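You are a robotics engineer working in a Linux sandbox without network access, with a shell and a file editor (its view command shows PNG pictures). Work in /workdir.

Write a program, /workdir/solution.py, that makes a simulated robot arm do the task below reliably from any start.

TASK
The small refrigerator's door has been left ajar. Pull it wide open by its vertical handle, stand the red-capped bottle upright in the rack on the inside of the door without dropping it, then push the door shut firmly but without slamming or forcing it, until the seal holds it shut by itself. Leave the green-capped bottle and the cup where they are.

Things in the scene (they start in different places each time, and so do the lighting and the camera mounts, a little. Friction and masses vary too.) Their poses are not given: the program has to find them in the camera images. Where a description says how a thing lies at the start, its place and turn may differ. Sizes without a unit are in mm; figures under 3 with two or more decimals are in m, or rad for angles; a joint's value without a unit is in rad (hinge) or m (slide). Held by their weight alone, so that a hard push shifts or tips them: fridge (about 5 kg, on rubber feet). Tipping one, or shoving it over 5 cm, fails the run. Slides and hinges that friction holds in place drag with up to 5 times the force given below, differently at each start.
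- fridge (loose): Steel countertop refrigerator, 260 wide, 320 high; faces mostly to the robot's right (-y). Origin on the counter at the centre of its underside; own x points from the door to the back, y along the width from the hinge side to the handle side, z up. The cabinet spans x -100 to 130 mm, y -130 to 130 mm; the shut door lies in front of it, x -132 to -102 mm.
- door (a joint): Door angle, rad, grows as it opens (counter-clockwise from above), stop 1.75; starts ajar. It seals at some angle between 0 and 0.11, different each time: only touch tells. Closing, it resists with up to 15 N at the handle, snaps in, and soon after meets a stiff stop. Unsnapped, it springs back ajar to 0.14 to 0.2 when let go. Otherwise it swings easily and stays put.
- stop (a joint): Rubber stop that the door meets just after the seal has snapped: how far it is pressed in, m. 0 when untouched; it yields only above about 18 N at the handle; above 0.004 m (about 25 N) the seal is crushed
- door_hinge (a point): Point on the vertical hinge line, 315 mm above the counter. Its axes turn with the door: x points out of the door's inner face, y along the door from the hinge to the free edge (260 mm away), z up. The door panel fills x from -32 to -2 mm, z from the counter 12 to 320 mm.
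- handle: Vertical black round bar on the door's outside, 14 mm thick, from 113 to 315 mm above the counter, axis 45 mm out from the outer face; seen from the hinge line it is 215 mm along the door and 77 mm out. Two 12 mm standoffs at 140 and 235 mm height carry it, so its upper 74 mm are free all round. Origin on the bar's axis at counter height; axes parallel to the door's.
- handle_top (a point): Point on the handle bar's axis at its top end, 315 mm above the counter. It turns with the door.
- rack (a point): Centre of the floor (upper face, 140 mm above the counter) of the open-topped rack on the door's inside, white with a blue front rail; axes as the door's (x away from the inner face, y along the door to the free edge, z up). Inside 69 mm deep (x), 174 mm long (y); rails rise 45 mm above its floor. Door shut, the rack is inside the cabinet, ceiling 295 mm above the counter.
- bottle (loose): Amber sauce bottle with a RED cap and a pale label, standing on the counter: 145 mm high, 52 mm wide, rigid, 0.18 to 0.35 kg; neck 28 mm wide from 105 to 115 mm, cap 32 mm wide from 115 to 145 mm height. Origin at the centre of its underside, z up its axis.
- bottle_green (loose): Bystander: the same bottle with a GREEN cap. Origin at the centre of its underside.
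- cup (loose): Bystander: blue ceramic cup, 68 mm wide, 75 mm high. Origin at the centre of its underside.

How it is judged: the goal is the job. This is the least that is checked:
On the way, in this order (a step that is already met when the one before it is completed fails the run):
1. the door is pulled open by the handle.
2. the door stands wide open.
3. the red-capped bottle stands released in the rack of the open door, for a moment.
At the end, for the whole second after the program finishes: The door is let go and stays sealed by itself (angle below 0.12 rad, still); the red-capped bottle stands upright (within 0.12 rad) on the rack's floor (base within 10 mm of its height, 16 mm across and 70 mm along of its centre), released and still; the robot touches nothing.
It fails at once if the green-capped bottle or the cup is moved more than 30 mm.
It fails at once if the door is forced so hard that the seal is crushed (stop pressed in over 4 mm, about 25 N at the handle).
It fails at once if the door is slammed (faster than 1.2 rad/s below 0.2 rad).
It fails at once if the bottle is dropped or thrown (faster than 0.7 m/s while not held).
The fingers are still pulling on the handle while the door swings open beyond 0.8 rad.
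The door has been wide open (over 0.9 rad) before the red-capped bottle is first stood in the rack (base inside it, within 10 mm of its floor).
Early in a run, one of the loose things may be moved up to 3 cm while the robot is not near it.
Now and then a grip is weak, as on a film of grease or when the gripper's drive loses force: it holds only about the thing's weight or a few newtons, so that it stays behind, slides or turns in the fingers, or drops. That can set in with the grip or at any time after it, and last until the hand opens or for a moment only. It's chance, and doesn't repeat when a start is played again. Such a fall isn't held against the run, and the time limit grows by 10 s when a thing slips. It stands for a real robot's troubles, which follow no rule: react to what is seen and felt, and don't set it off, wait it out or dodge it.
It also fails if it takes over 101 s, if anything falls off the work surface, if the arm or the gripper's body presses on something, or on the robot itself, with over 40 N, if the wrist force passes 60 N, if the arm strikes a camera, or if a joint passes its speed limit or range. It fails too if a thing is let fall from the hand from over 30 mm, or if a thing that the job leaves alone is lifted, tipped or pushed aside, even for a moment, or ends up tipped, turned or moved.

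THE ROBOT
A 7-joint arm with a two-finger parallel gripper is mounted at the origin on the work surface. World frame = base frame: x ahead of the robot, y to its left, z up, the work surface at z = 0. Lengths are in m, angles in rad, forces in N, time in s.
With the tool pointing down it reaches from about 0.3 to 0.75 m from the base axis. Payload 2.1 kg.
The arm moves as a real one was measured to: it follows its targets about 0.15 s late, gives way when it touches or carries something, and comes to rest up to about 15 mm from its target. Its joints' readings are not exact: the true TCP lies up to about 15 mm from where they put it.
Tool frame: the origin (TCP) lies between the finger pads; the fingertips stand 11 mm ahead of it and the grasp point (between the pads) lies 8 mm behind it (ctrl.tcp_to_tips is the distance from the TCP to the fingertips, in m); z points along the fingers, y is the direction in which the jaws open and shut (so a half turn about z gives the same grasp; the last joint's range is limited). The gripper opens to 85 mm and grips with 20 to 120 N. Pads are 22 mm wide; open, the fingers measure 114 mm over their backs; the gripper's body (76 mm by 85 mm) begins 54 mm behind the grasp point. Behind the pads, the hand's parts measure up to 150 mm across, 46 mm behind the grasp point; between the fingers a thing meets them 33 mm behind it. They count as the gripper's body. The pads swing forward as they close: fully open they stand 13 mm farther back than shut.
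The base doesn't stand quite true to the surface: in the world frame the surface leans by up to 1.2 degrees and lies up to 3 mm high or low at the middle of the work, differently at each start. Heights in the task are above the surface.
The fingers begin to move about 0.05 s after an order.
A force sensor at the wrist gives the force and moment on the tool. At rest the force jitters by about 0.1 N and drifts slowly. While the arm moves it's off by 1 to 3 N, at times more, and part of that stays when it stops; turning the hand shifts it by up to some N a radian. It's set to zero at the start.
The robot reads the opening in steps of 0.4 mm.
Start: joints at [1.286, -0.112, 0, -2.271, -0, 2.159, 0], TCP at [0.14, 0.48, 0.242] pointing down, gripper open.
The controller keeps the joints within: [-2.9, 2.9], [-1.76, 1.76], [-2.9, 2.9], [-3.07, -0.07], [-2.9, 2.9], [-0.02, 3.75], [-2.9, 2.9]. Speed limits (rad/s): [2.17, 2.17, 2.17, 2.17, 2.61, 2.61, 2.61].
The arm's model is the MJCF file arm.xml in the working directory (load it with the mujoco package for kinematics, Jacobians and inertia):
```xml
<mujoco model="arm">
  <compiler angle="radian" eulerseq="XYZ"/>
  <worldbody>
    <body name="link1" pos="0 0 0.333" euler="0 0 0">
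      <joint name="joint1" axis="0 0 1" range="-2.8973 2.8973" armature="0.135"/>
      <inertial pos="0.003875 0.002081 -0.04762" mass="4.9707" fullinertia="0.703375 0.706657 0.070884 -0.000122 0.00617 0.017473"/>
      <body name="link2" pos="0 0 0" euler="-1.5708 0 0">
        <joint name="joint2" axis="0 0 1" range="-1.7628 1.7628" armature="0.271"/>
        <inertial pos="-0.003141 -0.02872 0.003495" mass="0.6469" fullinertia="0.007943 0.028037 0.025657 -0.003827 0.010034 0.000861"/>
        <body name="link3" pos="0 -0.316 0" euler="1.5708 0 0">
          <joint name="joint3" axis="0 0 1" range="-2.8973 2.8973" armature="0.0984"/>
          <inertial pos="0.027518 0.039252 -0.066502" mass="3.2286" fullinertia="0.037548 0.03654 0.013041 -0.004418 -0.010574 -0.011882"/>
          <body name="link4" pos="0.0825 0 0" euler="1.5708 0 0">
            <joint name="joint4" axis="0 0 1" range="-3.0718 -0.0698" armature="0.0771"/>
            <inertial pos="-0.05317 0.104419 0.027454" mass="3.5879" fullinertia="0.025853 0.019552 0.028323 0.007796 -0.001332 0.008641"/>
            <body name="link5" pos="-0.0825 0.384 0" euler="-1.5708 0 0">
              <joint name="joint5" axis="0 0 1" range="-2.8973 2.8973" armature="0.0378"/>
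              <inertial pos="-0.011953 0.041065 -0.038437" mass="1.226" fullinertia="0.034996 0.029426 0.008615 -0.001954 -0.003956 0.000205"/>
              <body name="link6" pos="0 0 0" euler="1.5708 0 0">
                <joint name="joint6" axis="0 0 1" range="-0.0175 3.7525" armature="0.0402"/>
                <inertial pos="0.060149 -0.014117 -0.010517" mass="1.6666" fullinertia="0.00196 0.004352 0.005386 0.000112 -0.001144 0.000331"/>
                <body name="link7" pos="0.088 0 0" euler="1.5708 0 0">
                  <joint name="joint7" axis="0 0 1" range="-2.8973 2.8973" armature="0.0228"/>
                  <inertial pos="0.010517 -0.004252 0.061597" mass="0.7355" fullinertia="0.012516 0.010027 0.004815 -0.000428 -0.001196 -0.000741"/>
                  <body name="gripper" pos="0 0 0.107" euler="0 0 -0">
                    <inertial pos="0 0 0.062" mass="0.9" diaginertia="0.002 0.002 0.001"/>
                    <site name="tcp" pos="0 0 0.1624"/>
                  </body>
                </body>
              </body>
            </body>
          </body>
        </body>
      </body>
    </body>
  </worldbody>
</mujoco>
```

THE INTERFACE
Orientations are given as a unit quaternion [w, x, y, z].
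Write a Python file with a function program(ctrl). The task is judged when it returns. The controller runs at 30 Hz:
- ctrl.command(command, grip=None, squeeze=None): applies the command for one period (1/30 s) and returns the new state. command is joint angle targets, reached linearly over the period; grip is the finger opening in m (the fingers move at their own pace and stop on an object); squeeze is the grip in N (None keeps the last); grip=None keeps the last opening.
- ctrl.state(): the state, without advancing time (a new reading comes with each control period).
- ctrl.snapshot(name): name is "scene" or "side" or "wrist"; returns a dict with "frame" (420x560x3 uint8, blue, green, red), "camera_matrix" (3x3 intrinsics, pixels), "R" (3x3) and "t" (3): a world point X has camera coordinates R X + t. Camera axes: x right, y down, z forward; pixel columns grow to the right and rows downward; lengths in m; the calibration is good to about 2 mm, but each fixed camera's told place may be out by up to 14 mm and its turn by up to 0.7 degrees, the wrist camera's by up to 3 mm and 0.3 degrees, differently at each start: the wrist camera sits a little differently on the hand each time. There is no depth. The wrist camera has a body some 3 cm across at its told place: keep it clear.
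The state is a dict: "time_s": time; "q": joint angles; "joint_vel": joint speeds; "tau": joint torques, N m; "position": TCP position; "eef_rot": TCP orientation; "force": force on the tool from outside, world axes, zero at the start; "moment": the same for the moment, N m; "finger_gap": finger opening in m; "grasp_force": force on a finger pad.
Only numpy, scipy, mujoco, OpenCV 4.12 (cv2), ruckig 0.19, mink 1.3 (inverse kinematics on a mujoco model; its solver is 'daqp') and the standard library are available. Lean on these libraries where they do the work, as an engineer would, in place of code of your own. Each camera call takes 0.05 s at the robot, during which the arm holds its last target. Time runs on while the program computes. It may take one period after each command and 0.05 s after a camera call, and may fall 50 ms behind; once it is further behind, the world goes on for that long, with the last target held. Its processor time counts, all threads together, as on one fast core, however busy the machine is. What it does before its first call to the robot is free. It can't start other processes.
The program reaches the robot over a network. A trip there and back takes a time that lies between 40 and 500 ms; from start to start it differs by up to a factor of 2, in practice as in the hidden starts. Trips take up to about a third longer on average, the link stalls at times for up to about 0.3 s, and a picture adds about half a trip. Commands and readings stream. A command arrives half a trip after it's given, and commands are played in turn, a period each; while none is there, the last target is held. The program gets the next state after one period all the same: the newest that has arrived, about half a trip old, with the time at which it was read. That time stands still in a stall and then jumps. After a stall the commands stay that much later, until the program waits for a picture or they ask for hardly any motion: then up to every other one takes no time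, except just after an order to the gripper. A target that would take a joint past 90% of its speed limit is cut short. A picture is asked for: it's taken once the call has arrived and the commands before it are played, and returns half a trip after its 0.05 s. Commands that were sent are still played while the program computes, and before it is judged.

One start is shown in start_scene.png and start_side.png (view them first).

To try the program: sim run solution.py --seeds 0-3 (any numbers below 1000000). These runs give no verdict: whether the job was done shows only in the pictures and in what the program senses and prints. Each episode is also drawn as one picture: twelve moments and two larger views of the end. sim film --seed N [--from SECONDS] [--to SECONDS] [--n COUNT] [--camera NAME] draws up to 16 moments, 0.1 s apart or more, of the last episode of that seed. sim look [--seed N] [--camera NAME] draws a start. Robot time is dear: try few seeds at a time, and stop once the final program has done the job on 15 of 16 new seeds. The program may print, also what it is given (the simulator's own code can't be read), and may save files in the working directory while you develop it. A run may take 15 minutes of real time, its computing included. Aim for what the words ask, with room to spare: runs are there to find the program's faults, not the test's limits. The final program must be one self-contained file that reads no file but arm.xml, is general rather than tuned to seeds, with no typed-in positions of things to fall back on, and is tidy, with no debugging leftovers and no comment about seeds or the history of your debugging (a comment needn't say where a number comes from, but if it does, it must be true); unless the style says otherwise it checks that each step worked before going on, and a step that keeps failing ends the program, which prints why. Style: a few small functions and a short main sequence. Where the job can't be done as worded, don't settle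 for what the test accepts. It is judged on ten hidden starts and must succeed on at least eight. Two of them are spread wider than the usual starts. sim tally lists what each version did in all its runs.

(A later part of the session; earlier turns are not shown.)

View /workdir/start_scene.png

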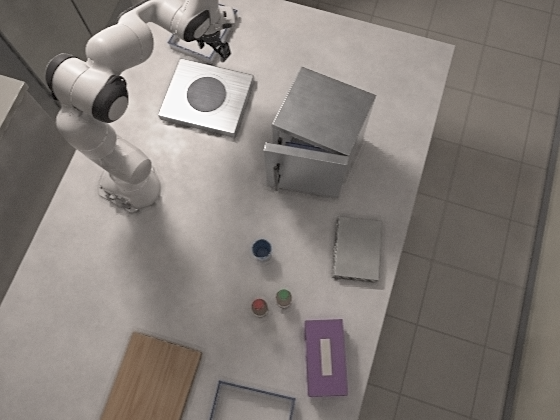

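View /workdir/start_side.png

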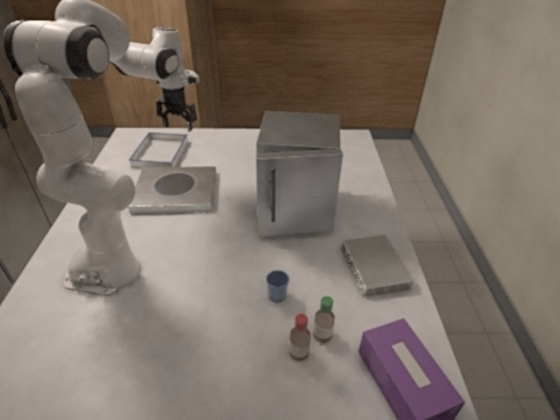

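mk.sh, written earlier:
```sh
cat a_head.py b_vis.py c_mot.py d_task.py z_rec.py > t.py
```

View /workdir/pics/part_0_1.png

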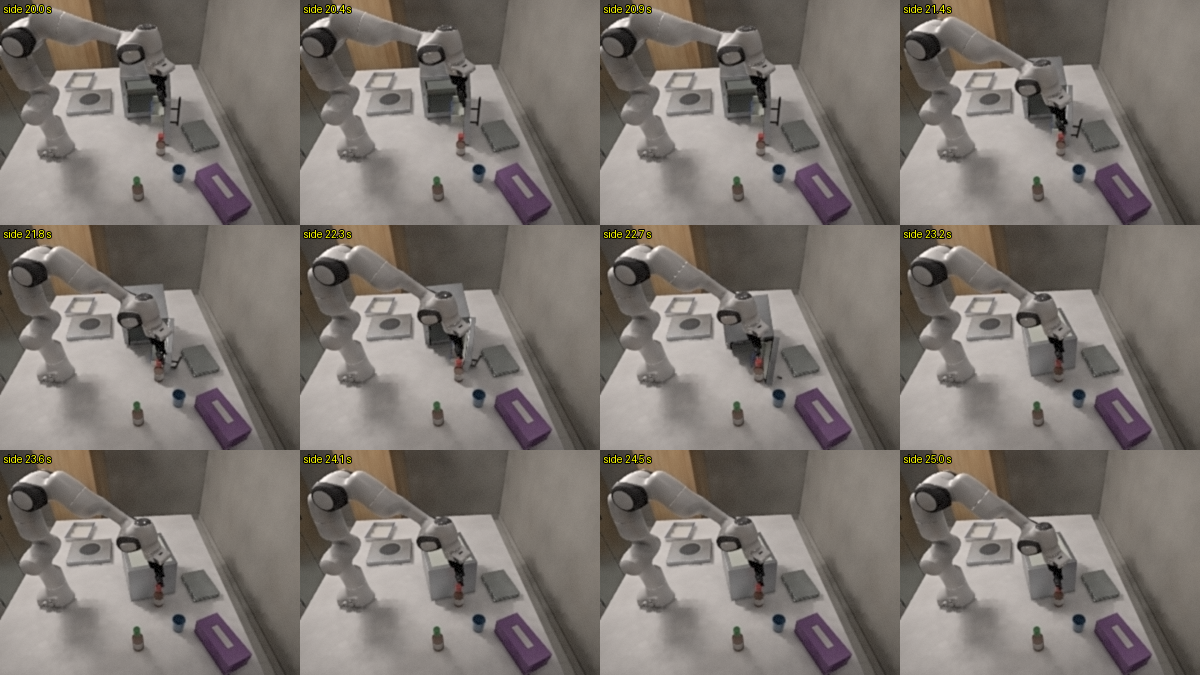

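```bash
cd /workdir; python - <<'E'
exec(open('dev.py').read());L=load()
m=[m for m in L['marks'] if m[0]=='survey'][1]; f=Fridge(*m[3][1:])
ims=[]
for k,crop in ((m[2],(0,200,130,450)),(m[2]+1,(40,240,240,560))):
    v=V(L['shots'][k][1]); im=draw(v,f,4)
    for z in (.14,.185):
        c=np.array([(0,.043,z),(.069,.043,z),(.069,.217,z),(0,.217,z),(0,.043,z)])
        for a,b in zip(c,c[1:]): dots(im,v,f.on_door(np.linspace(a,b,20)),(0,0,255),4)
    T=tint(v,'blue'); print(T.max())
    px=np.argwhere(T>.2)[:,::-1]; P=(np.array([v.lift(p,.185+f.hinge[2]) for p in px])-f.hinge)@rot_z(f.door_yaw); P=P[P[:,1]<.25]
    print(np.percentile(P,[1,50,99],axis=0))
    ims.append(im[crop[0]*4:crop[1]*4,crop[2]*4:crop[3]*4])
cv2.imwrite('pics/m.png',np.vstack(ims))
E
```

View /workdir/pics/m.png

```text
0.43011642
[[0.0668 0.0345 0.185 ]
 [0.0698 0.1189 0.185 ]
 [0.0733 0.208  0.185 ]]
0.45496336
[[0.0721 0.102  0.185 ]
 [0.0752 0.1493 0.185 ]
 [0.0794 0.211  0.185 ]]
```

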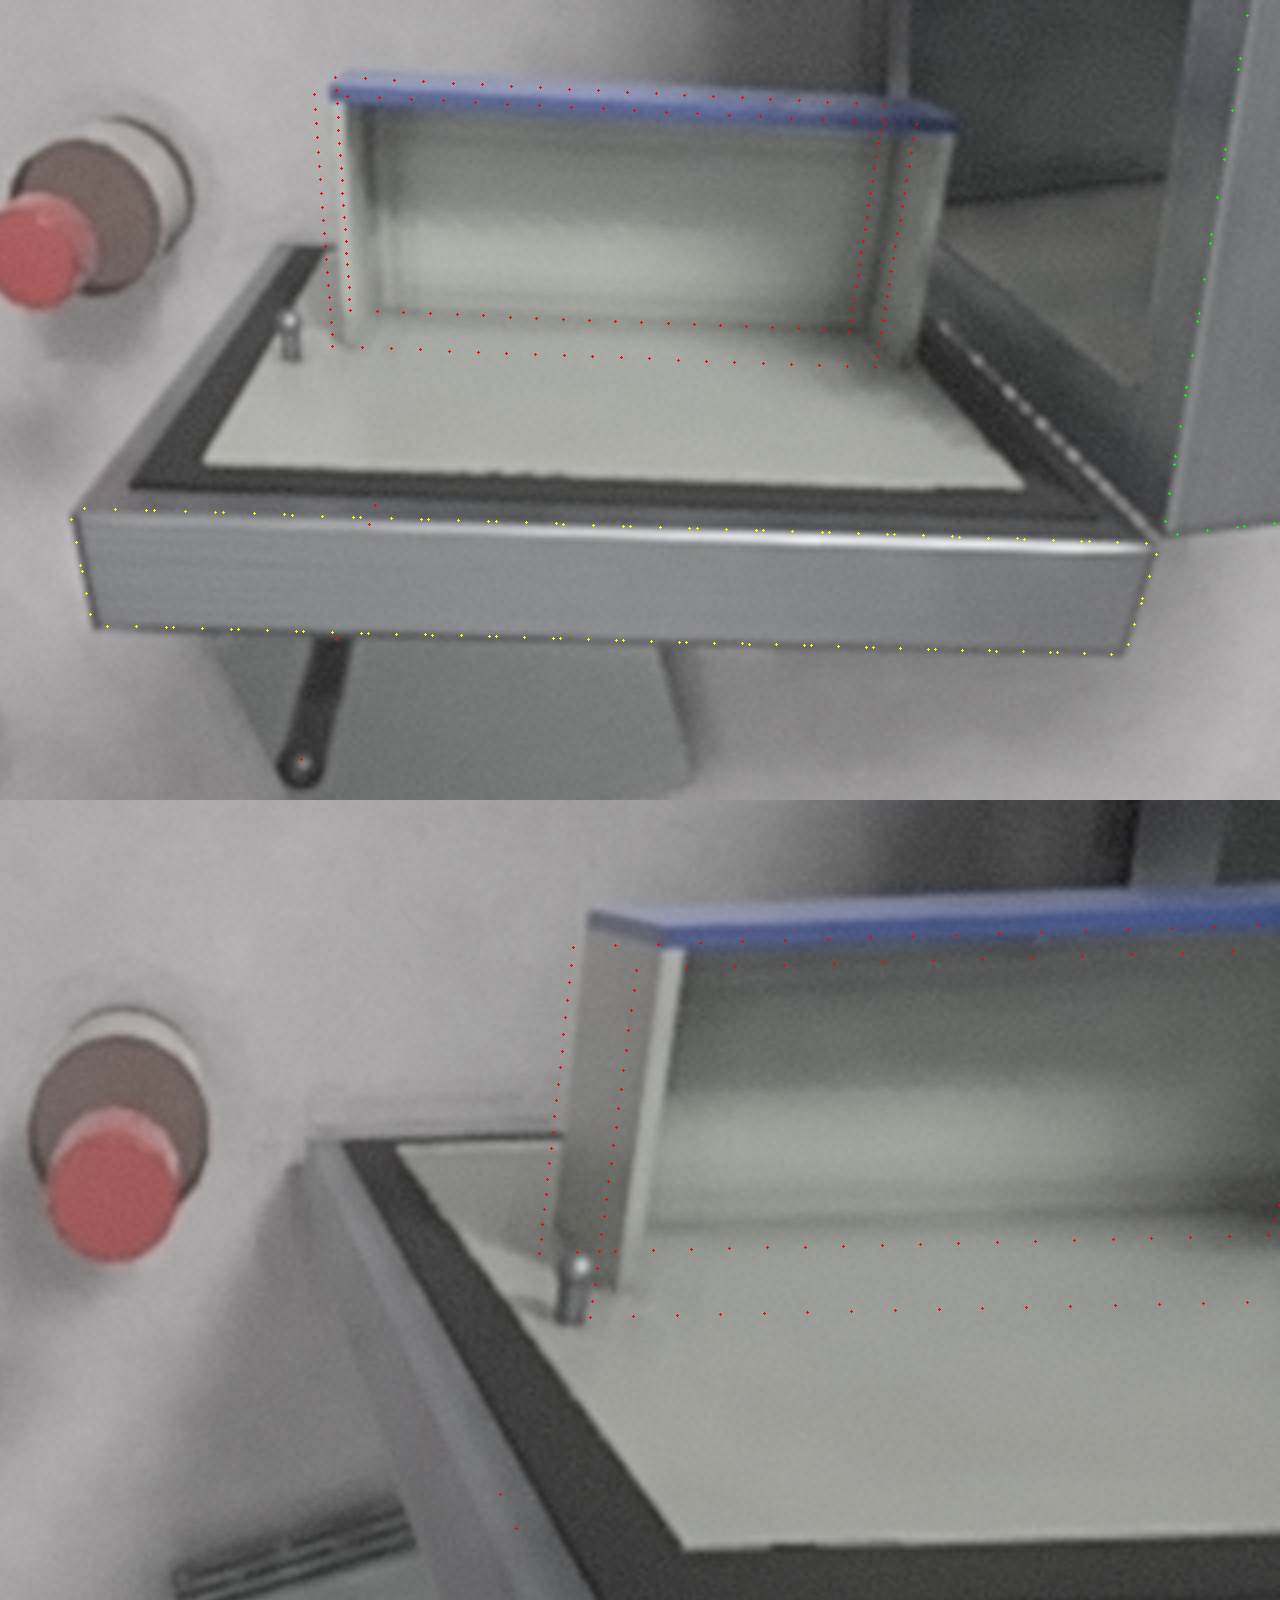

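```bash
cd /workdir; python - <<'E'
s=open('a_head.py').read()
s=s.replace("RACK = np.array([0.036, 0.130, 0.140])\nRAIL_HEIGHT = 0.045","RACK = np.array([0.034, 0.122, 0.140])         # the centre of its floor\nRACK_DEPTH, RACK_LENGTH, RAIL_HEIGHT = 0.069, 0.174, 0.045")
s=s.replace('''HAND_IN_PICTURE''','''HAND_SPHERES = np.array([                       # x, y, z from the grasp point, and the radius
    (0, 0.038, 0, 0.016), (0, -0.038, 0, 0.016), (0, 0.052, -0.045, 0.025), (0, -0.052, -0.045, 0.025),
    (0, 0, -0.090, 0.048), (-0.068, 0.022, -0.124, 0.035), (0, 0, -0.180, 0.065), (0, 0, -0.260, 0.075)])
HAND_IN_PICTURE''')
s+=''
s=s.replace('''    def on_cabinet''','''    def from_door(self, point):
        return (point - self.hinge) @ rot_z(self.door_yaw)

    def on_cabinet''')
open('a_head.py','w').write(s)
s=open('b_vis.py').read()
s+='''def measure_rack(view, fridge):
    """The centre of the rack's floor, set off from the inner top edge of its blue rail."""
    across, along = np.arange(0.010, 0.065, 0.0005), np.linspace(-0.07, 0.07, 29)
    grid = RACK + [[(x, y, RAIL_HEIGHT) for x in across] for y in along]
    blue = sample(tint(view, "blue"), view.project(fridge.on_door(grid)))
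    blue -= np.median(blue[:, :10])
    blue = blue[blue.max(axis=1) > 0.08]
    if len(blue) < 10:
        raise Failure("the rack's rail is not in sight")
    edge = np.median(across[(blue > 0.5 * blue.max(axis=1, keepdims=True)).argmax(axis=1)])
    return fridge.on_door(RACK + [edge - RACK_DEPTH / 2, 0, 0])


'''
open('b_vis.py','w').write(s)
s=open('c_mot.py').read()
s=s.replace('''        ruckig.Ruckig(1).calculate(goal, timing)
''','''        ruckig.Ruckig(1).calculate(goal, timing)
        bumped = self.bump_guard(BUMP)
''')
s=s.replace('''            if until and until():
                return True
        return False

    def move''','''            if until and until():
                return True
            if not until and bumped():
                self.yield_to_contact()
                raise Failure(f"the hand bumped into something at {self.point.round(2)}")
        return False

    def yield_to_contact(self):
        """Make the place where the hand is now its target."""
        self.pose = np.array([*self.point, *self.pose[3:]])
        self.q = self.solve(self.pose, self.q)
        self.rest()

    def move''')
open('c_mot.py','w').write(s)
s=open('a_head.py').read()
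s=s.replace("GRASP_TO_TCP = 0.008\n","GRASP_TO_TCP = 0.008\nBUMP = 12.0                                     # N that end a move through free space\n")
open('a_head.py','w').write(s)
s=open('d_task.py').read()
s=s.replace('''def program(''','''def grasp_yaw(point, fridge, neighbour):
    """The hand's yaw that keeps it clear of the door and the other bottle on its way down to `point`."""
    top = fridge.hinge[2]
    posts = [(fridge.on_door([-0.017, y, TOP]), 0.018) for y in np.linspace(0, 0.25, 14)]
    posts += [(fridge.on_door(RACK + [0.035, y, RAIL_HEIGHT]), 0.006) for y in np.linspace(-0.09, 0.09, 7)]
    posts += [(fridge.on_door(HANDLE + HANDLE_TOP * UP), 0.007), (neighbour + CAP_TOP * UP, 0.022)]
    tops, radii = map(np.array, zip(*posts))

    def clearance(yaw):
        offsets = (point + HAND_SPHERES[:, :3] @ hand_axes(hand_pose(point, yaw, LEAN)).T)[:, None] - tops
        offsets[..., 2] = np.maximum(offsets[..., 2], 0)
        return (np.linalg.norm(offsets, axis=2) - radii - HAND_SPHERES[:, 3:]).min()

    turn = max(np.linspace(-2.0, 2.0, 41),
               key=lambda turn: min(clearance(heading(point) + turn), 0.04) - 0.003 * abs(turn))
    print('yaw', turn, clearance(heading(point) + turn))
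    return heading(point) + turn


LEAN = 0.25
def program(''')
a=s.index("    yaw = heading(red)"); b=s.index("    w0 = arm.wrench()")
s=s[:a]+'''    scene = View(ctrl, "scene")
    red, green = locate_cap(scene, "red"), locate_cap(scene, "green")
    beside = green - red
    yaw = grasp_yaw(red + 0.133 * UP, fridge, green)
    arm.move(hand_pose(red + 0.39 * UP, yaw, LEAN))
    arm.rest()
    v = View(ctrl, "wrist"); red = locate_cap(v, "red"); print(red, measure_bottle(v)); DBG('cap', red)
    yaw = grasp_yaw(red + 0.133 * UP, fridge, red + beside)
    arm.move(hand_pose(red + 0.37 * UP, yaw, LEAN))
    arm.move(hand_pose(red + 0.20 * UP, yaw, LEAN), 0.15)
    arm.settle(0.003)
    red, q = measure_bottle(View(ctrl, "wrist")); print(red, q); DBG('cap', red)
    arm.move(hand_pose(red + 0.133 * UP, yaw, 0.25), 0.08, trim=True)
    arm.settle()
    red, q = measure_bottle(View(ctrl, "wrist")); print(red, q); DBG('cap', red)
'''+s[b:]
s=s.replace('''    View(ctrl, 'wrist'); DBG('overrack', fridge)
''','''    v = View(ctrl, 'wrist'); DBG('overrack', fridge)
    rack = measure_rack(v, fridge); print('rack', fridge.from_door(rack), fridge.from_door(measure_bottle(v)[0]), fridge.from_door(arm.point - hold))
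    arm.move(hand_pose(rack + [0, 0, 0.06 + hold[2]], yaw, 0.25), 0.1, trim=True)
    arm.settle()
''').replace("RACK + [0, 0, 0.06 + hold[2]]","RACK + [0, 0, 0.08 + hold[2]]")
s=s.replace("    arm.fingers(0.06)","    View(ctrl, 'wrist'); DBG('inrack', fridge)\n    arm.fingers(0.06)")
open('d_task.py','w').write(s)
E
sh mk.sh; sim run t.py --seeds 1; python -c "
exec(open('dev.py').read());sheet(load())"
```

View /workdir/pics/m.png

```text
seed 1: stopped at 27.78 s: the arm or the gripper's body pressed on something with over 40 N (gripper body on bottle_c2) (27.78 s, 0.57 s of it while the program computed)
  peaks (forces smoothed over 0.04 s; joint_speed as a share of its limit): {'wrist_N': 4.05, 'joint_speed': 0.73}
  printed:
    survey 4.2 Fridge(hinge=array([0.6253608 , 0.22255618, 0.00318102]), yaw=np.float64(1.5899746980436436), angle=np.float64(0.32276140528346714)) 1.0
    handle gap 0.012818 [-0.00039593 -0.00024225 -0.00055519] [-1.35128626  0.16424709  2.32858209] 10.9667
    swung 0.012818 [-0.00393525  0.00032457 -0.00243567] [-0.93531163  3.60862508  1.53871886] 14.1
    survey 18.3667 Fridge(hinge=array([0.62514316, 0.21987514, 0.00514374]), yaw=np.float64(1.6004127376636652), angle=np.float64(1.4197209598646368)) 1.0
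    yaw 0.8000000000000003 0.021097438433183124
    [ 0.5732811  -0.09674756  0.        ] (array([ 0.5819178 , -0.08817862, -0.05082128]), np.float64(0.862500757372723))
    yaw 1.0 0.03260655021129273
    [ 0.57619375 -0.07639393 -0.02311571] 2.787333764517473
    [ 0.57148221 -0.0846905  -0.00295953] 1.8280984864561842
seed 1 drawn, picture: /workdir/pics/film_16_1.png
1 run
```

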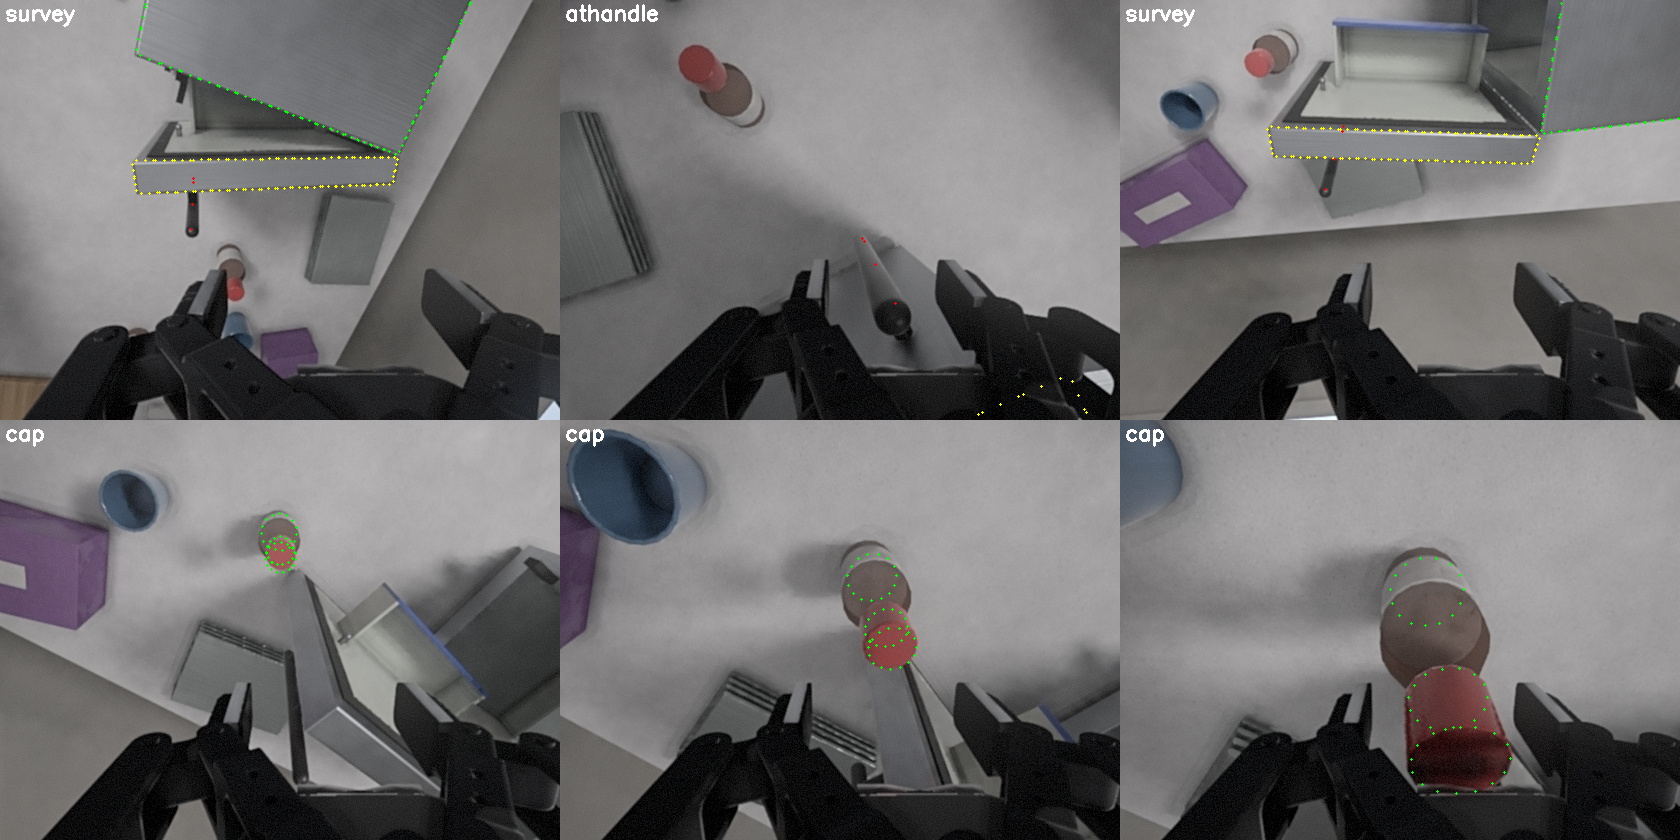

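```bash
cd /workdir; python - <<'E'
exec(open('dev.py').read())
rows=[[],[],[]]
for L in (load(-2),load(-1)):
  for n,i,k,x in L['marks']:
    if 'cap' in n:
        v=V(L['shots'][k][1]); c=cap_outline(v,'red').mean(0).astype(int); sl=np.s_[max(c[1]-80,0):c[1]+80,c[0]-70:c[0]+70]
        b,g,r=cv2.split(cv2.GaussianBlur(v.frame.astype(np.float32),(0,0),.7))
        T=tint(v,'red')
        for row,im in zip(rows,(v.frame,cv2.applyColorMap(np.uint8(np.clip(T/.5,0,1)*255),cv2.COLORMAP_JET),cv2.applyColorMap(np.uint8(np.clip((r-g)/(r+15)/.5,0,1)*255),cv2.COLORMAP_JET))):
            row.append(cv2.resize(im[sl],(280,320)))
cv2.imwrite('pics/m.png',np.vstack([np.hstack(r) for r in rows]))
E
```

View /workdir/pics/m.png

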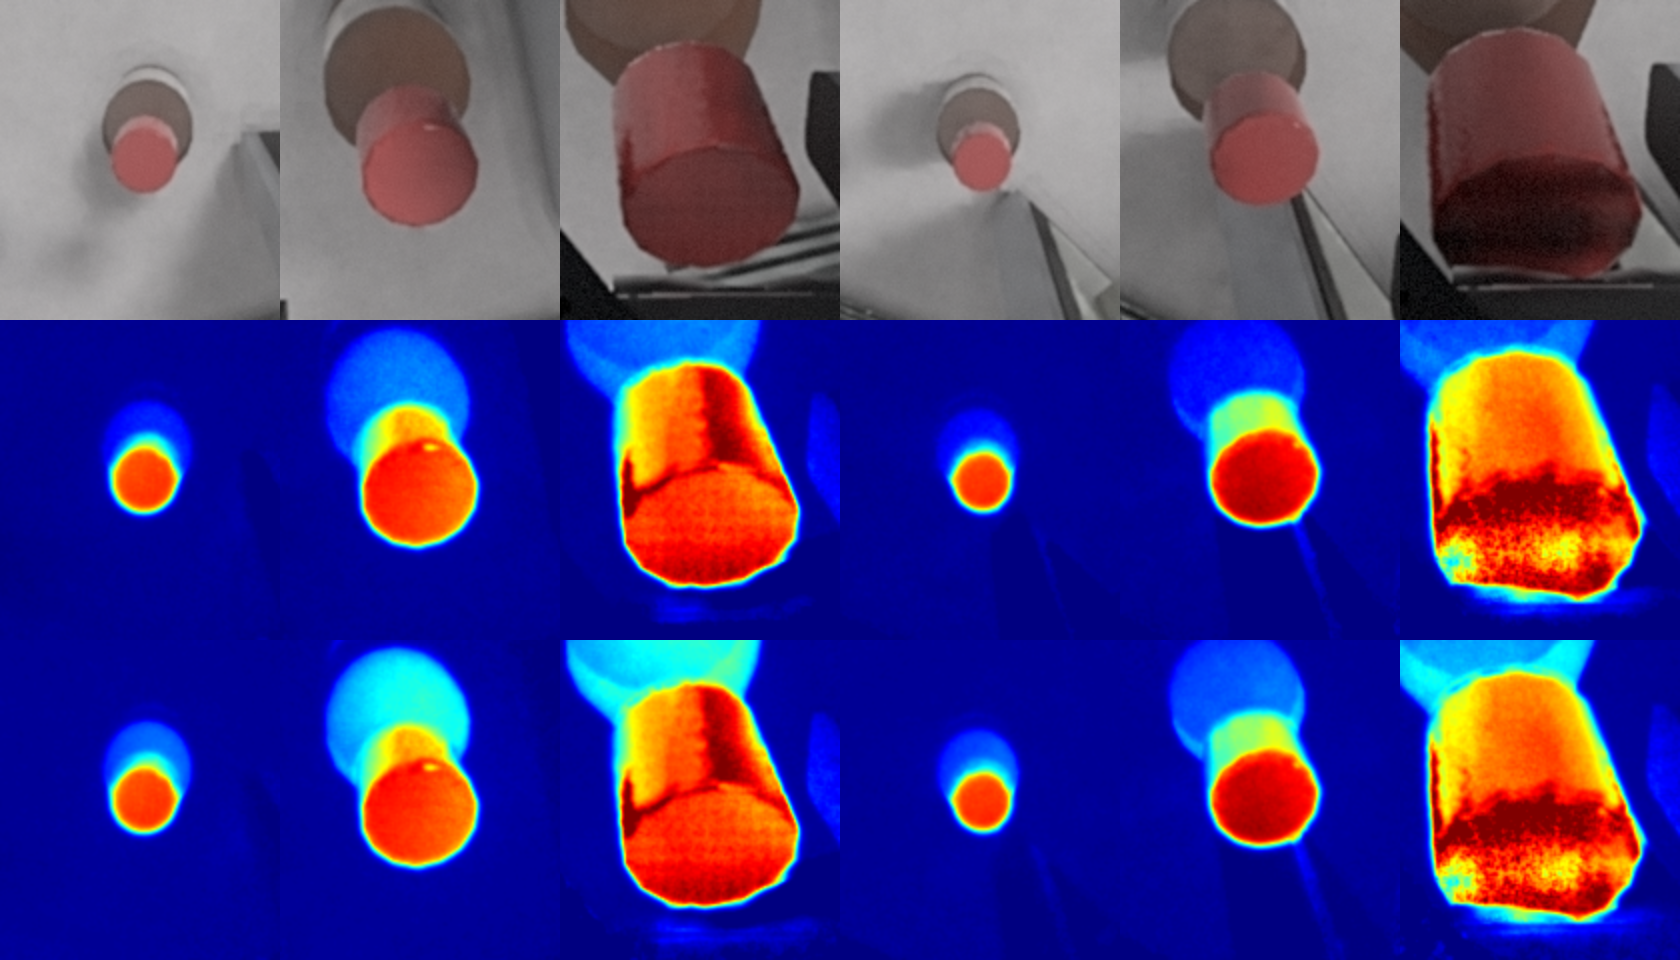

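```bash
cd /workdir; python - <<'E'
s=open('b_vis.py').read()
s=s.replace("def cap_outline(view, colour, near=None):","def cap_outline(view, colour):").replace("strength = tint(view, colour)\n    peak = np.unravel_index(cv2.blur(strength, (5, 5)).argmax(), strength.shape)\n    if strength[peak] < 0.12:","strength = tint(view, colour)\n    smooth = cv2.blur(strength, (5, 5))\n    peak = np.unravel_index(smooth.argmax(), smooth.shape)\n    if smooth[peak] < 0.1:")
s=s.replace("strength > 0.6 * strength[peak]","strength > 0.45 * min(smooth[peak], 0.45)")
a=s.index("def measure_bottle"); b=s.index("def measure_rack")
s=s[:a]+'''def measure_bottle(view, ground):
    """The foot of the red-capped bottle, which stands near height `ground`, from a close picture."""
    turns = np.linspace(0, 2 * np.pi, 36, endpoint=False)
    ring = np.column_stack([np.cos(turns), np.sin(turns), 0 * turns])
    seen = (cap_outline(view, "red") @ ring[:, :2].T).max(axis=0) + 0.3

    def extents(foot, height):
        return (view.project(foot + CAP_RADIUS * ring + height * UP) @ ring[:, :2].T).max(axis=0)

    foot = locate_cap(view, "red", ground)
    rim = extents(foot, CAP_TOP) > extents(foot, CAP_BOTTOM)  # the shiny flank is less trustworthy
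    fit = least_squares(lambda foot: [*(extents(foot, CAP_TOP) - seen)[rim], (foot[2] - ground) / 0.008],
                        foot, x_scale=0.01, loss="soft_l1")
    return fit.x, np.sqrt(np.mean(fit.fun ** 2))


'''+s[b:]
s=s.replace('''def locate_cap(view, colour):
    """Roughly where a standing bottle's foot is."""''','''def locate_cap(view, colour, ground=0.0):
    """Roughly where the foot is of a bottle that stands at height `ground`."""''').replace("/ 2, middle) - middle * UP","/ 2, ground + middle) - middle * UP")
open('b_vis.py','w').write(s)
exec(open('dev.py').read())
for L in (load(-2),load(-1)):
  for n,i,k,x in L['marks']:
    if 'cap' in n or 'over' in n:
        v=V(L['shots'][k][1]); print(n,[measure_bottle(v,g) for g in ((-.01,.005) if 'cap' in n else (.2,))],v.eye)
E
```

```text
cap [(array([ 0.5712, -0.097 , -0.0025]), np.float64(0.3841105854667826)), (array([ 0.5685, -0.0961,  0.0057]), np.float64(0.2316432882461342))] [ 0.4907 -0.068   0.4547]
cap [(array([ 0.5587, -0.0969, -0.001 ]), np.float64(0.34922235064547263)), (array([ 0.5582, -0.0969, -0.0003]), np.float64(0.2850641784088189))] [ 0.4747 -0.1073  0.3021]
atcap [(array([ 0.5604, -0.0943,  0.0003]), np.float64(0.5945188017527124)), (array([ 0.5602, -0.0943,  0.0004]), np.float64(0.5382254753869907))] [ 0.4624 -0.1044  0.2275]
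overrack [(array([0.573 , 0.0956, 0.215 ]), np.float64(2.200146021349945))] [0.4753 0.0849 0.4398]
cap [(array([ 0.5718, -0.0973, -0.0042]), np.float64(0.4432413540337184)), (array([ 0.5696, -0.0992,  0.005 ]), np.float64(0.3496542976540223))] [ 0.5053 -0.155   0.4906]
cap [(array([ 0.5704, -0.0902, -0.0024]), np.float64(0.5759358492915163)), (array([ 0.5701, -0.0909, -0.0014]), np.float64(0.567825220864419))] [ 0.5263 -0.184   0.3072]
cap [(array([ 0.5691, -0.0889,  0.0006]), np.float64(1.7155600951992265)), (array([ 0.569 , -0.0889,  0.0007]), np.float64(1.6951925904063567))] [ 0.5274 -0.1624  0.2132]
```

```bash
cd /workdir; sed -i 's/measure_bottle(v)); DBG/measure_bottle(v,0)); DBG/; s/measure_bottle(View(ctrl, "wrist"))/measure_bottle(View(ctrl, "wrist"), fridge.hinge[2])/; s/measure_bottle(v)\[0\]/measure_bottle(v,0.22)[0]/' d_task.py; sh mk.sh; sim run t.py --seeds 1; cat > push.py <<'E'
exec(open('dev.py').read())
import sys
L=load(int(sys.argv[1]) if len(sys.argv)>1 else -1)
m=[m for m in L['marks'] if m[0]=='push'][0]; f=Fridge(*m[3][1:]); e=[m for m in L['marks'] if m[0]=='pushed'][0][1]
z=L['steps'][m[1]-1][2]
for q,g,s in L['steps'][m[1]:e:int(sys.argv[2]) if len(sys.argv)>2 else 3]:
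    R=Rotation.from_quat(s['eef_rot'],scalar_first=True).as_matrix(); r=s['position']-.008*R[:,2]-f.hinge
    F=s['force']-z['force']
    print(round(s['time_s'],2),'ang %.4f'%((heading(r)-heading(HANDLE)-f.yaw+1)%(2*np.pi)-1),'Ft %.1f'%(np.cross(r,F)[2]/.228),'Mz %.2f'%(s['moment']-z['moment'])[2],F.round(1),'z %.4f'%r[2],s['finger_gap'])
E
python push.py; python -c "
exec(open('dev.py').read());sheet(load(),cols=4)"
```

View /workdir/pics/m.png

```text
seed 1: stopped at 64.46 s: the program stopped with an error, or used up its computing time (64.46 s, 0.61 s of it while the program computed)
  peaks (forces smoothed over 0.04 s; joint_speed as a share of its limit): {'wrist_N': 16.82, 'joint_speed': 0.73}
  printed:
    Traceback (most recent call last):
      File "/workdir/t.py", line 559, in program
        try: _prog(_Rec(ctrl))
             ~~~~~^^^^^^^^^^^^
      File "/workdir/t.py", line 538, in program
        arm.move(handle_pose(fridge, angle + 0.09), 0.03)
        ~~~~~~~~^^^^^^^^^^^^^^^^^^^^^^^^^^^^^^^^^^^^^^^^^
      File "/workdir/t.py", line 357, in move
        return self.follow(np.linspace(self.pose, pose, 9)[1:], speed, **options)
               ~~~~~~~~~~~^^^^^^^^^^^^^^^^^^^^^^^^^^^^^^^^^^^^^^^^^^^^^^^^^^^^^^^
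      File "/workdir/t.py", line 347, in follow
        raise Failure(f"the hand bumped into something at {self.point.round(2)}")
    program.Failure: the hand bumped into something at [0.41 0.14 0.3 ]
    survey 4.1833 Fridge(hinge=array([0.62538125, 0.22260504, 0.00330449]), yaw=np.float64(1.5903584296041162), angle=np.float64(0.3226077813704222)) 1.0
    handle gap 0.012818 [-0.00039805 -0.00029593 -0.00054933] [-1.34134251  0.21272207  2.39625776] 11.0333
    swung 0.012818 [-0.00395134  0.00032318 -0.00238808] [-0.50833554  3.26368838  1.68237914] 14.1667
    survey 18.425 Fridge(hinge=array([0.62508832, 0.21990839, 0.00514317]), yaw=np.float64(1.6006228745449125), angle=np.float64(1.4208987125344996)) 1.0
    yaw 0.8000000000000003 0.021313706150910577
    [ 0.57283158 -0.09713481  0.        ] (array([ 0.5702751 , -0.09865216,  0.00201159]), np.float64(0.3419481050303186))
    yaw 1.0 0.0333445660033658
    [ 0.57033527 -0.09056699 -0.00191853] 0.671796760152266
    [ 5.70118444e-01 -8.81542278e-02  8.95586006e-06] 0.8460618134049788
    bottle 0.030914 [ 1.05031409e-04 -1.95681916e-03  1.31154826e-01] 27.5833
    weight [[-0.18782178  0.06217284 -2.54325695]
     [-0.15114446  0.14587144  0.00489045]]
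    rack [0.035 0.122 0.14 ] [0.0448807  0.1239087  0.22839453] [0.03642226 0.12021472 0.2210906 ]
    touch True 0.13628810102087321 40.3083
    [[-2.03707198  0.22424149  4.2097996 ]
     [-0.02943767  0.6920214  -0.0201479 ]]
    survey 44.7833 Fridge(hinge=array([0.62468831, 0.22006684, 0.00574862]), yaw=np.float64(1.6030305828967375), angle=np.float64(1.4280830267415419)) 1.0
    handle gap 0.012441 [-0.0014125   0.00303346 -0.0003738 ] [-0.95715729  3.5131646  -0.24338984] 52.2917
    swung 0.012441 [ 0.00523098 -0.00389973  0.00144697] [-2.84400663 -2.07885982  5.13849473] 55.4583
seed 1 drawn, picture: /workdir/pics/film_17_1.png
1 run
Traceback (most recent call last):
  File "/workdir/push.py", line 4, in <module>
    m=[m for m in L['marks'] if m[0]=='push'][0]; f=Fridge(*m[3][1:]); e=[m for m in L['marks'] if m[0]=='pushed'][0][1]
                                                                         ~~~~~~~~~~~~~~~~~~~~~~~~~~~~~~~~~~~~~~~~~^^^
IndexError: list index out of range
```

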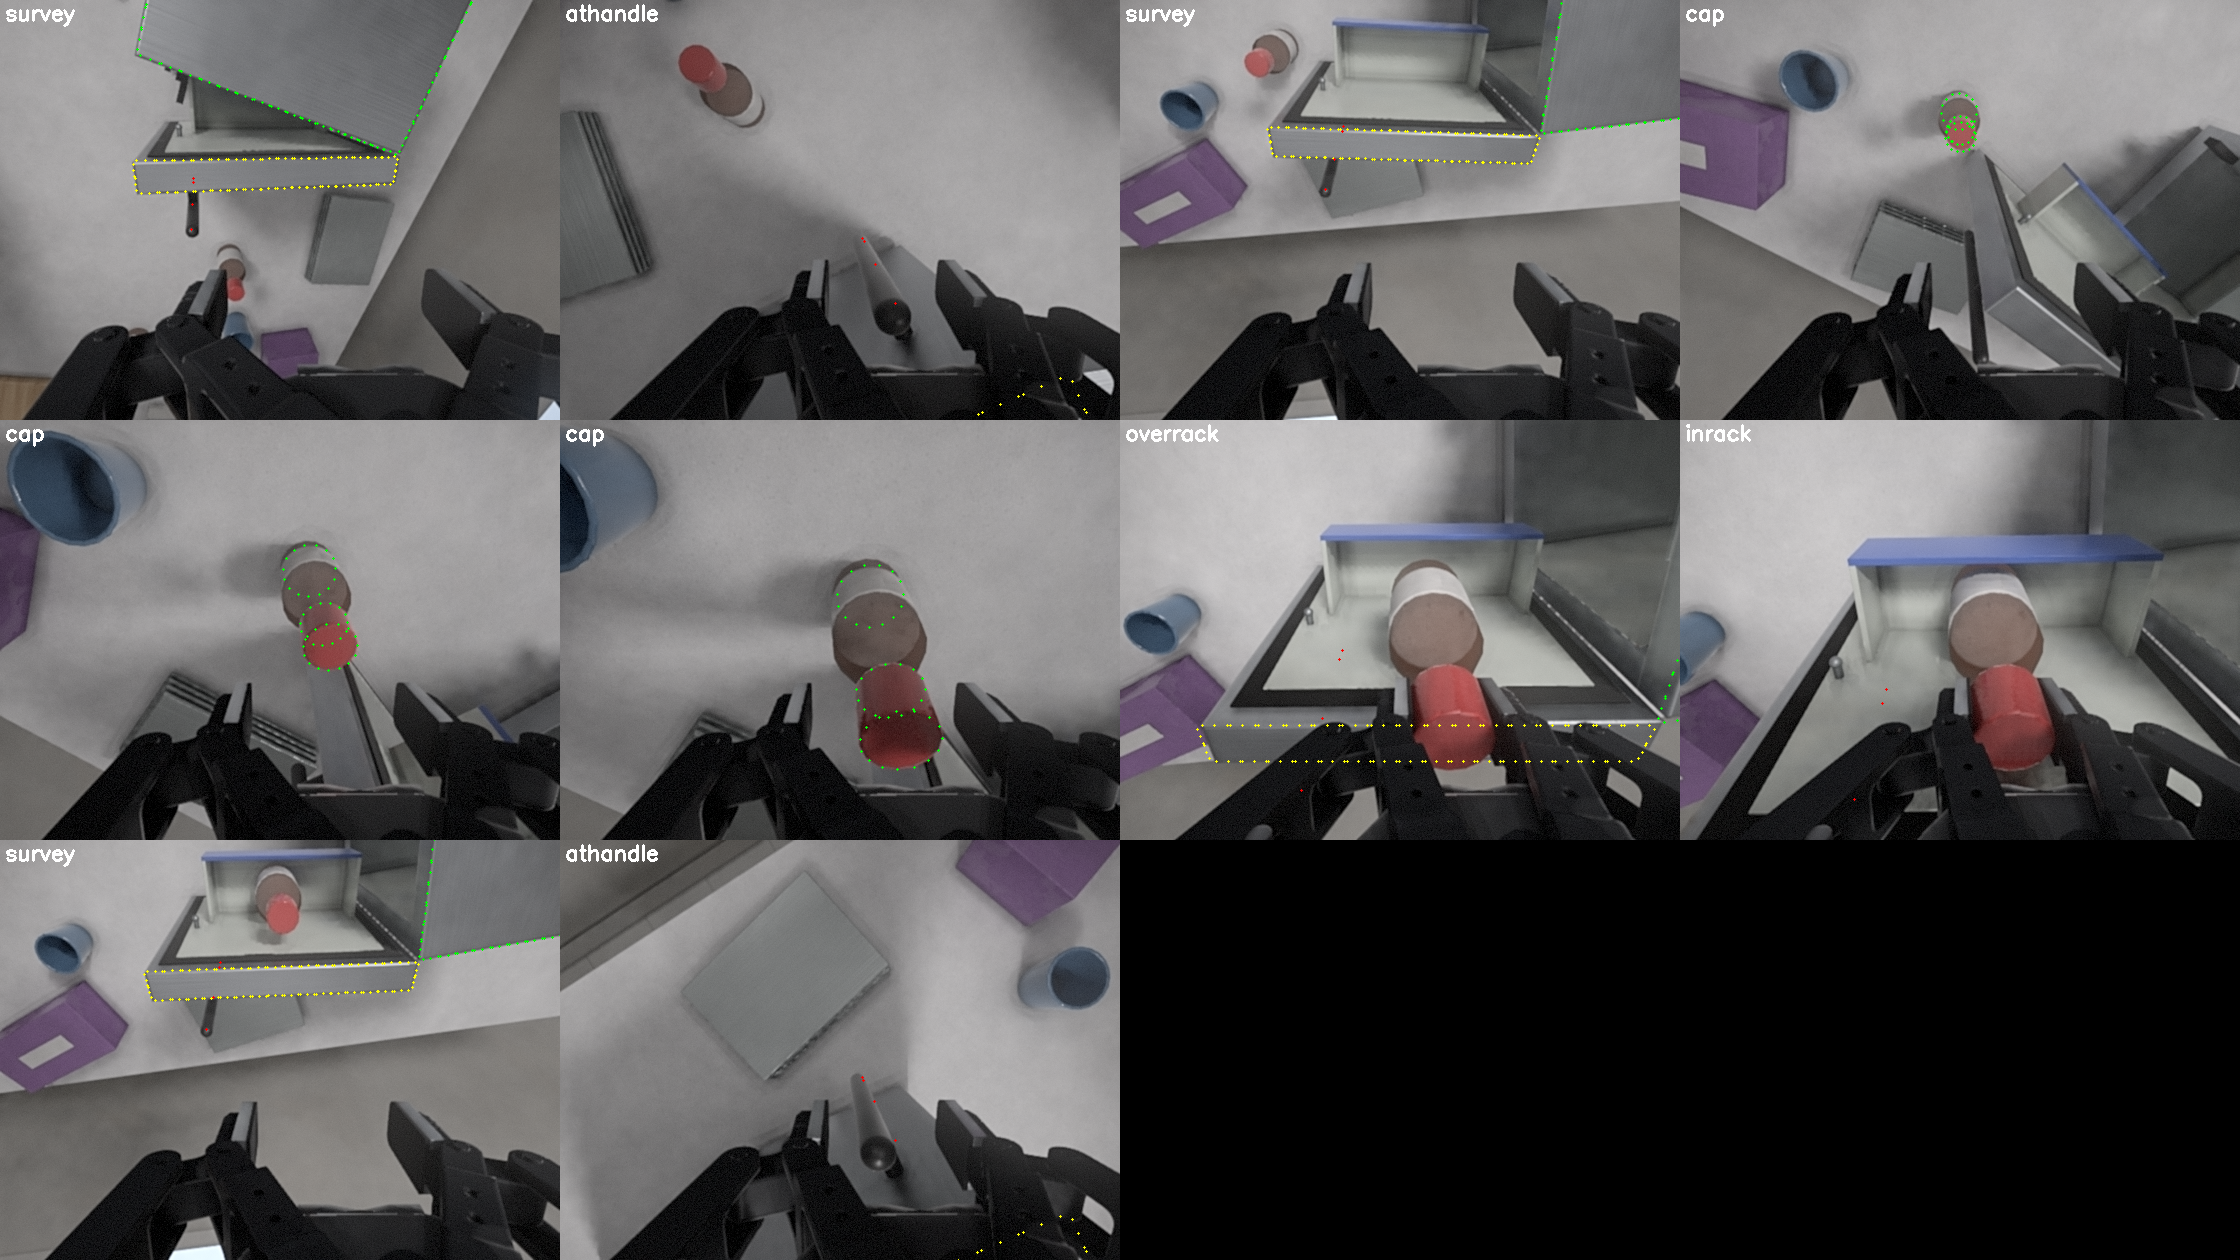

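```bash
cd /workdir; sed -i "s/e=\[m for m in L\['marks'\] if m\[0\]=='pushed'\]\[0\]\[1\]/e=([m[1] for m in L['marks'] if m[0]=='pushed']+[None])[0]/" push.py; python push.py
```

```text
55.65 ang 0.2973 Ft 0.2 Mz 0.00 [ 0.2 -0.1 -0.1] z 0.2984 0.012441
55.76 ang 0.2973 Ft -0.1 Mz -0.00 [0.  0.2 0. ] z 0.2984 0.012441
55.86 ang 0.2972 Ft -0.0 Mz 0.00 [ 0.1  0.1 -0.2] z 0.2984 0.012441
55.96 ang 0.2965 Ft 0.0 Mz 0.02 [ 0.3  0.2 -0.4] z 0.2984 0.012441
56.06 ang 0.2929 Ft -0.1 Mz 0.05 [ 0.1  0.1 -0.2] z 0.2984 0.012441
56.16 ang 0.2863 Ft -0.3 Mz 0.03 [-0.3  0.2 -0.3] z 0.2985 0.012441
56.26 ang 0.2789 Ft 0.4 Mz 0.01 [ 0.1 -0.4 -0.5] z 0.2984 0.012441
56.36 ang 0.2719 Ft -0.3 Mz 0.01 [-0.4  0.1 -0.2] z 0.2985 0.012441
56.45 ang 0.2657 Ft 0.2 Mz 0.01 [-0.3 -0.5 -0.2] z 0.2985 0.012441
56.55 ang 0.2591 Ft 0.2 Mz 0.00 [-0.5 -0.7 -0.5] z 0.2985 0.012441
56.66 ang 0.2518 Ft -0.2 Mz -0.01 [-0.5 -0.1 -0.8] z 0.2985 0.012441
56.76 ang 0.2451 Ft -0.2 Mz -0.01 [-0.6 -0.2 -0.3] z 0.2985 0.012441
56.86 ang 0.2382 Ft -0.6 Mz 0.00 [-1.   0.1 -0.1] z 0.2985 0.012441
56.96 ang 0.2314 Ft -0.2 Mz -0.00 [-1.2 -0.6 -0.2] z 0.2985 0.012441
57.06 ang 0.2247 Ft -0.1 Mz -0.01 [-0.7 -0.4  0.1] z 0.2985 0.012441
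57.16 ang 0.2179 Ft -0.1 Mz -0.03 [-0.9 -0.4 -0.5] z 0.2985 0.012441
57.26 ang 0.2108 Ft -0.6 Mz -0.01 [-1.  0. -1.] z 0.2985 0.012441
57.36 ang 0.2042 Ft -0.4 Mz -0.03 [-1.  -0.1  0. ] z 0.2985 0.012441
57.46 ang 0.1972 Ft -0.6 Mz -0.02 [-1.4 -0.2 -0. ] z 0.2985 0.012441
57.56 ang 0.1906 Ft -0.4 Mz -0.04 [-1.4 -0.4  0. ] z 0.2985 0.012441
57.66 ang 0.1837 Ft -0.1 Mz -0.04 [-1.2 -0.6  0. ] z 0.2985 0.012441
57.75 ang 0.1774 Ft -0.4 Mz -0.04 [-1.1 -0.1 -0.1] z 0.2985 0.012441
57.86 ang 0.1698 Ft -0.5 Mz -0.04 [-1.1 -0.   0.5] z 0.2985 0.012441
57.96 ang 0.1630 Ft -0.8 Mz -0.05 [-1.6 -0.   0.3] z 0.2985 0.012441
58.06 ang 0.1560 Ft -0.7 Mz -0.05 [-1.9 -0.3  0.9] z 0.2985 0.012441
58.15 ang 0.1497 Ft -0.0 Mz -0.02 [-1.5 -0.8  0.5] z 0.2985 0.012441
58.26 ang 0.1458 Ft 0.3 Mz 0.01 [-1.1 -1.   0.3] z 0.2985 0.012441
58.36 ang 0.1418 Ft 0.3 Mz 0.04 [-1.  -0.8  0.7] z 0.2985 0.012441
58.46 ang 0.1351 Ft 0.9 Mz 0.03 [-1.1 -1.6  0.8] z 0.2985 0.012441
58.56 ang 0.1284 Ft 0.8 Mz 0.02 [-0.7 -1.4  0.9] z 0.2986 0.012441
58.66 ang 0.1216 Ft 1.5 Mz 0.01 [-0.4 -1.9  1.1] z 0.2985 0.012441
58.75 ang 0.1156 Ft 0.8 Mz 0.03 [-0.4 -1.2  0.9] z 0.2985 0.012441
58.86 ang 0.1082 Ft 1.1 Mz 0.04 [-0.1 -1.3  0.5] z 0.2985 0.012441
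58.96 ang 0.1016 Ft 0.8 Mz 0.05 [-0.6 -1.2  1.1] z 0.2985 0.012441
59.06 ang 0.0949 Ft 0.9 Mz 0.05 [-0.6 -1.3  1.1] z 0.2985 0.012441
59.16 ang 0.0883 Ft 0.9 Mz 0.05 [-0.3 -1.1  1.4] z 0.2986 0.012441
59.26 ang 0.0816 Ft 0.9 Mz 0.05 [-0.7 -1.3  1.6] z 0.2985 0.012441
59.36 ang 0.0748 Ft 0.9 Mz 0.05 [-0.4 -1.2  1.9] z 0.2985 0.012441
59.46 ang 0.0682 Ft 1.3 Mz 0.06 [-0.2 -1.5  1.7] z 0.2985 0.012441
59.56 ang 0.0616 Ft 1.1 Mz 0.06 [ 0.  -1.2  2.1] z 0.2985 0.012441
59.66 ang 0.0551 Ft 0.7 Mz 0.07 [-0.1 -0.8  2. ] z 0.2984 0.012441
59.76 ang 0.0481 Ft 1.0 Mz 0.07 [-0.3 -1.2  1.9] z 0.2985 0.012441
59.86 ang 0.0421 Ft 1.8 Mz 0.15 [ 0.3 -1.9  2.1] z 0.2985 0.012441
59.95 ang 0.0405 Ft 2.9 Mz 0.21 [ 1.1 -2.7  2. ] z 0.2985 0.012441
60.06 ang 0.0392 Ft 4.0 Mz 0.31 [ 1.4 -3.8  1.6] z 0.2985 0.012441
60.15 ang 0.0375 Ft 4.7 Mz 0.37 [ 1.9 -4.3  1.4] z 0.2986 0.012441
60.26 ang 0.0360 Ft 5.6 Mz 0.46 [ 2.6 -5.   1.5] z 0.2986 0.012441
60.36 ang 0.0343 Ft 6.9 Mz 0.55 [ 3.5 -6.   1.2] z 0.2986 0.012441
60.46 ang 0.0316 Ft 6.4 Mz 0.52 [ 2.8 -5.8  0.9] z 0.2986 0.012441
60.56 ang 0.0216 Ft 3.8 Mz 0.36 [ 1.8 -3.4  1. ] z 0.2986 0.012441
60.66 ang -0.0015 Ft 6.1 Mz 0.44 [ 3.3 -5.3  1.6] z 0.2986 0.012441
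60.76 ang -0.0012 Ft 4.7 Mz 0.45 [ 3.7 -3.6 -0.5] z 0.2986 0.012441
60.86 ang -0.0014 Ft 5.4 Mz 0.51 [ 3.3 -4.4  0.3] z 0.2986 0.012441
60.96 ang -0.0020 Ft 6.3 Mz 0.59 [ 3.7 -5.3  0.6] z 0.2986 0.012441
61.06 ang -0.0027 Ft 7.3 Mz 0.63 [ 3.9 -6.3  0.3] z 0.2986 0.012441
61.15 ang -0.0034 Ft 8.1 Mz 0.71 [ 4.4 -6.9  0.1] z 0.2986 0.012441
61.25 ang -0.0038 Ft 9.0 Mz 0.78 [ 5.  -7.7 -0.1] z 0.2986 0.012441
61.36 ang -0.0044 Ft 10.0 Mz 0.83 [ 4.9 -8.8 -0. ] z 0.2987 0.012441
61.46 ang -0.0061 Ft 10.3 Mz 0.32 [ 5.1 -9.   0.2] z 0.2987 0.012441
61.56 ang -0.0062 Ft 10.5 Mz 0.40 [ 5.5 -9.1 -0. ] z 0.2986 0.012441
61.66 ang -0.0066 Ft 10.8 Mz 0.47 [ 5.2 -9.6  0.1] z 0.2987 0.012441
61.76 ang -0.0074 Ft 11.4 Mz 0.51 [  5.7 -10.1   0.2] z 0.2987 0.012441
61.86 ang -0.0076 Ft 12.0 Mz 0.55 [  5.9 -10.6   0.5] z 0.2987 0.012441
61.96 ang -0.0082 Ft 12.8 Mz 0.61 [  6.1 -11.3   0. ] z 0.2987 0.012441
62.06 ang -0.0085 Ft 13.3 Mz 0.64 [  6.2 -11.8  -0.1] z 0.2987 0.012441
62.16 ang -0.0088 Ft 13.8 Mz 0.67 [  6.6 -12.2   0.3] z 0.2987 0.012441
62.26 ang -0.0091 Ft 13.9 Mz 0.69 [  6.5 -12.4   0.3] z 0.2987 0.012441
62.36 ang -0.0092 Ft 14.3 Mz 0.72 [  6.6 -12.7   0. ] z 0.2987 0.012441
62.46 ang -0.0094 Ft 14.4 Mz 0.74 [  6.7 -12.8   0.1] z 0.2987 0.012441
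62.55 ang -0.0098 Ft 14.7 Mz 0.76 [  6.8 -13.2   0.1] z 0.2987 0.012441
62.66 ang -0.0098 Ft 14.7 Mz 0.77 [  6.7 -13.1   0. ] z 0.2988 0.012441
62.76 ang -0.0098 Ft 15.0 Mz 0.78 [  6.9 -13.5   0.1] z 0.2987 0.012441
62.86 ang -0.0098 Ft 14.6 Mz 0.78 [  6.5 -13.2   0.3] z 0.2987 0.012441
62.96 ang -0.0099 Ft 15.1 Mz 0.77 [  6.7 -13.6   0.1] z 0.2987 0.012441
63.06 ang -0.0098 Ft 14.8 Mz 0.77 [  6.6 -13.3  -0. ] z 0.2987 0.012441
63.16 ang -0.0097 Ft 15.1 Mz 0.78 [  6.8 -13.5   0.1] z 0.2987 0.012441
63.25 ang -0.0098 Ft 15.1 Mz 0.77 [  7.  -13.4   0.2] z 0.2988 0.012441
63.36 ang -0.0097 Ft 14.8 Mz 0.78 [  6.9 -13.2   0. ] z 0.2987 0.012441
63.46 ang -0.0093 Ft 13.9 Mz 0.76 [  6.8 -12.3  -0.1] z 0.2987 0.012441
63.56 ang -0.0087 Ft 12.5 Mz 0.73 [  6.6 -10.8  -0.6] z 0.2987 0.012441
63.66 ang -0.0078 Ft 11.1 Mz 0.66 [ 5.9 -9.6 -0.9] z 0.2987 0.012441
63.76 ang -0.0064 Ft 9.1 Mz 0.55 [ 5.8 -7.5 -1.2] z 0.2987 0.012441
63.86 ang -0.0049 Ft 7.0 Mz 0.42 [ 5.8 -5.2 -1.8] z 0.2987 0.012441
63.96 ang -0.0035 Ft 4.9 Mz 0.31 [ 5.3 -3.2 -2.7] z 0.2986 0.012441
64.06 ang -0.0026 Ft 3.6 Mz 0.21 [ 5.3 -1.7 -3. ] z 0.2986 0.012441
64.16 ang -0.0018 Ft 3.1 Mz 0.13 [ 5.3 -1.2 -3.2] z 0.2986 0.012441
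64.26 ang -0.0017 Ft 3.1 Mz 0.11 [ 5.4 -1.2 -3.3] z 0.2986 0.012441
64.36 ang 0.0008 Ft -1.2 Mz -0.02 [ 4.9  3.2 -4.7] z 0.2986 0.012441
```

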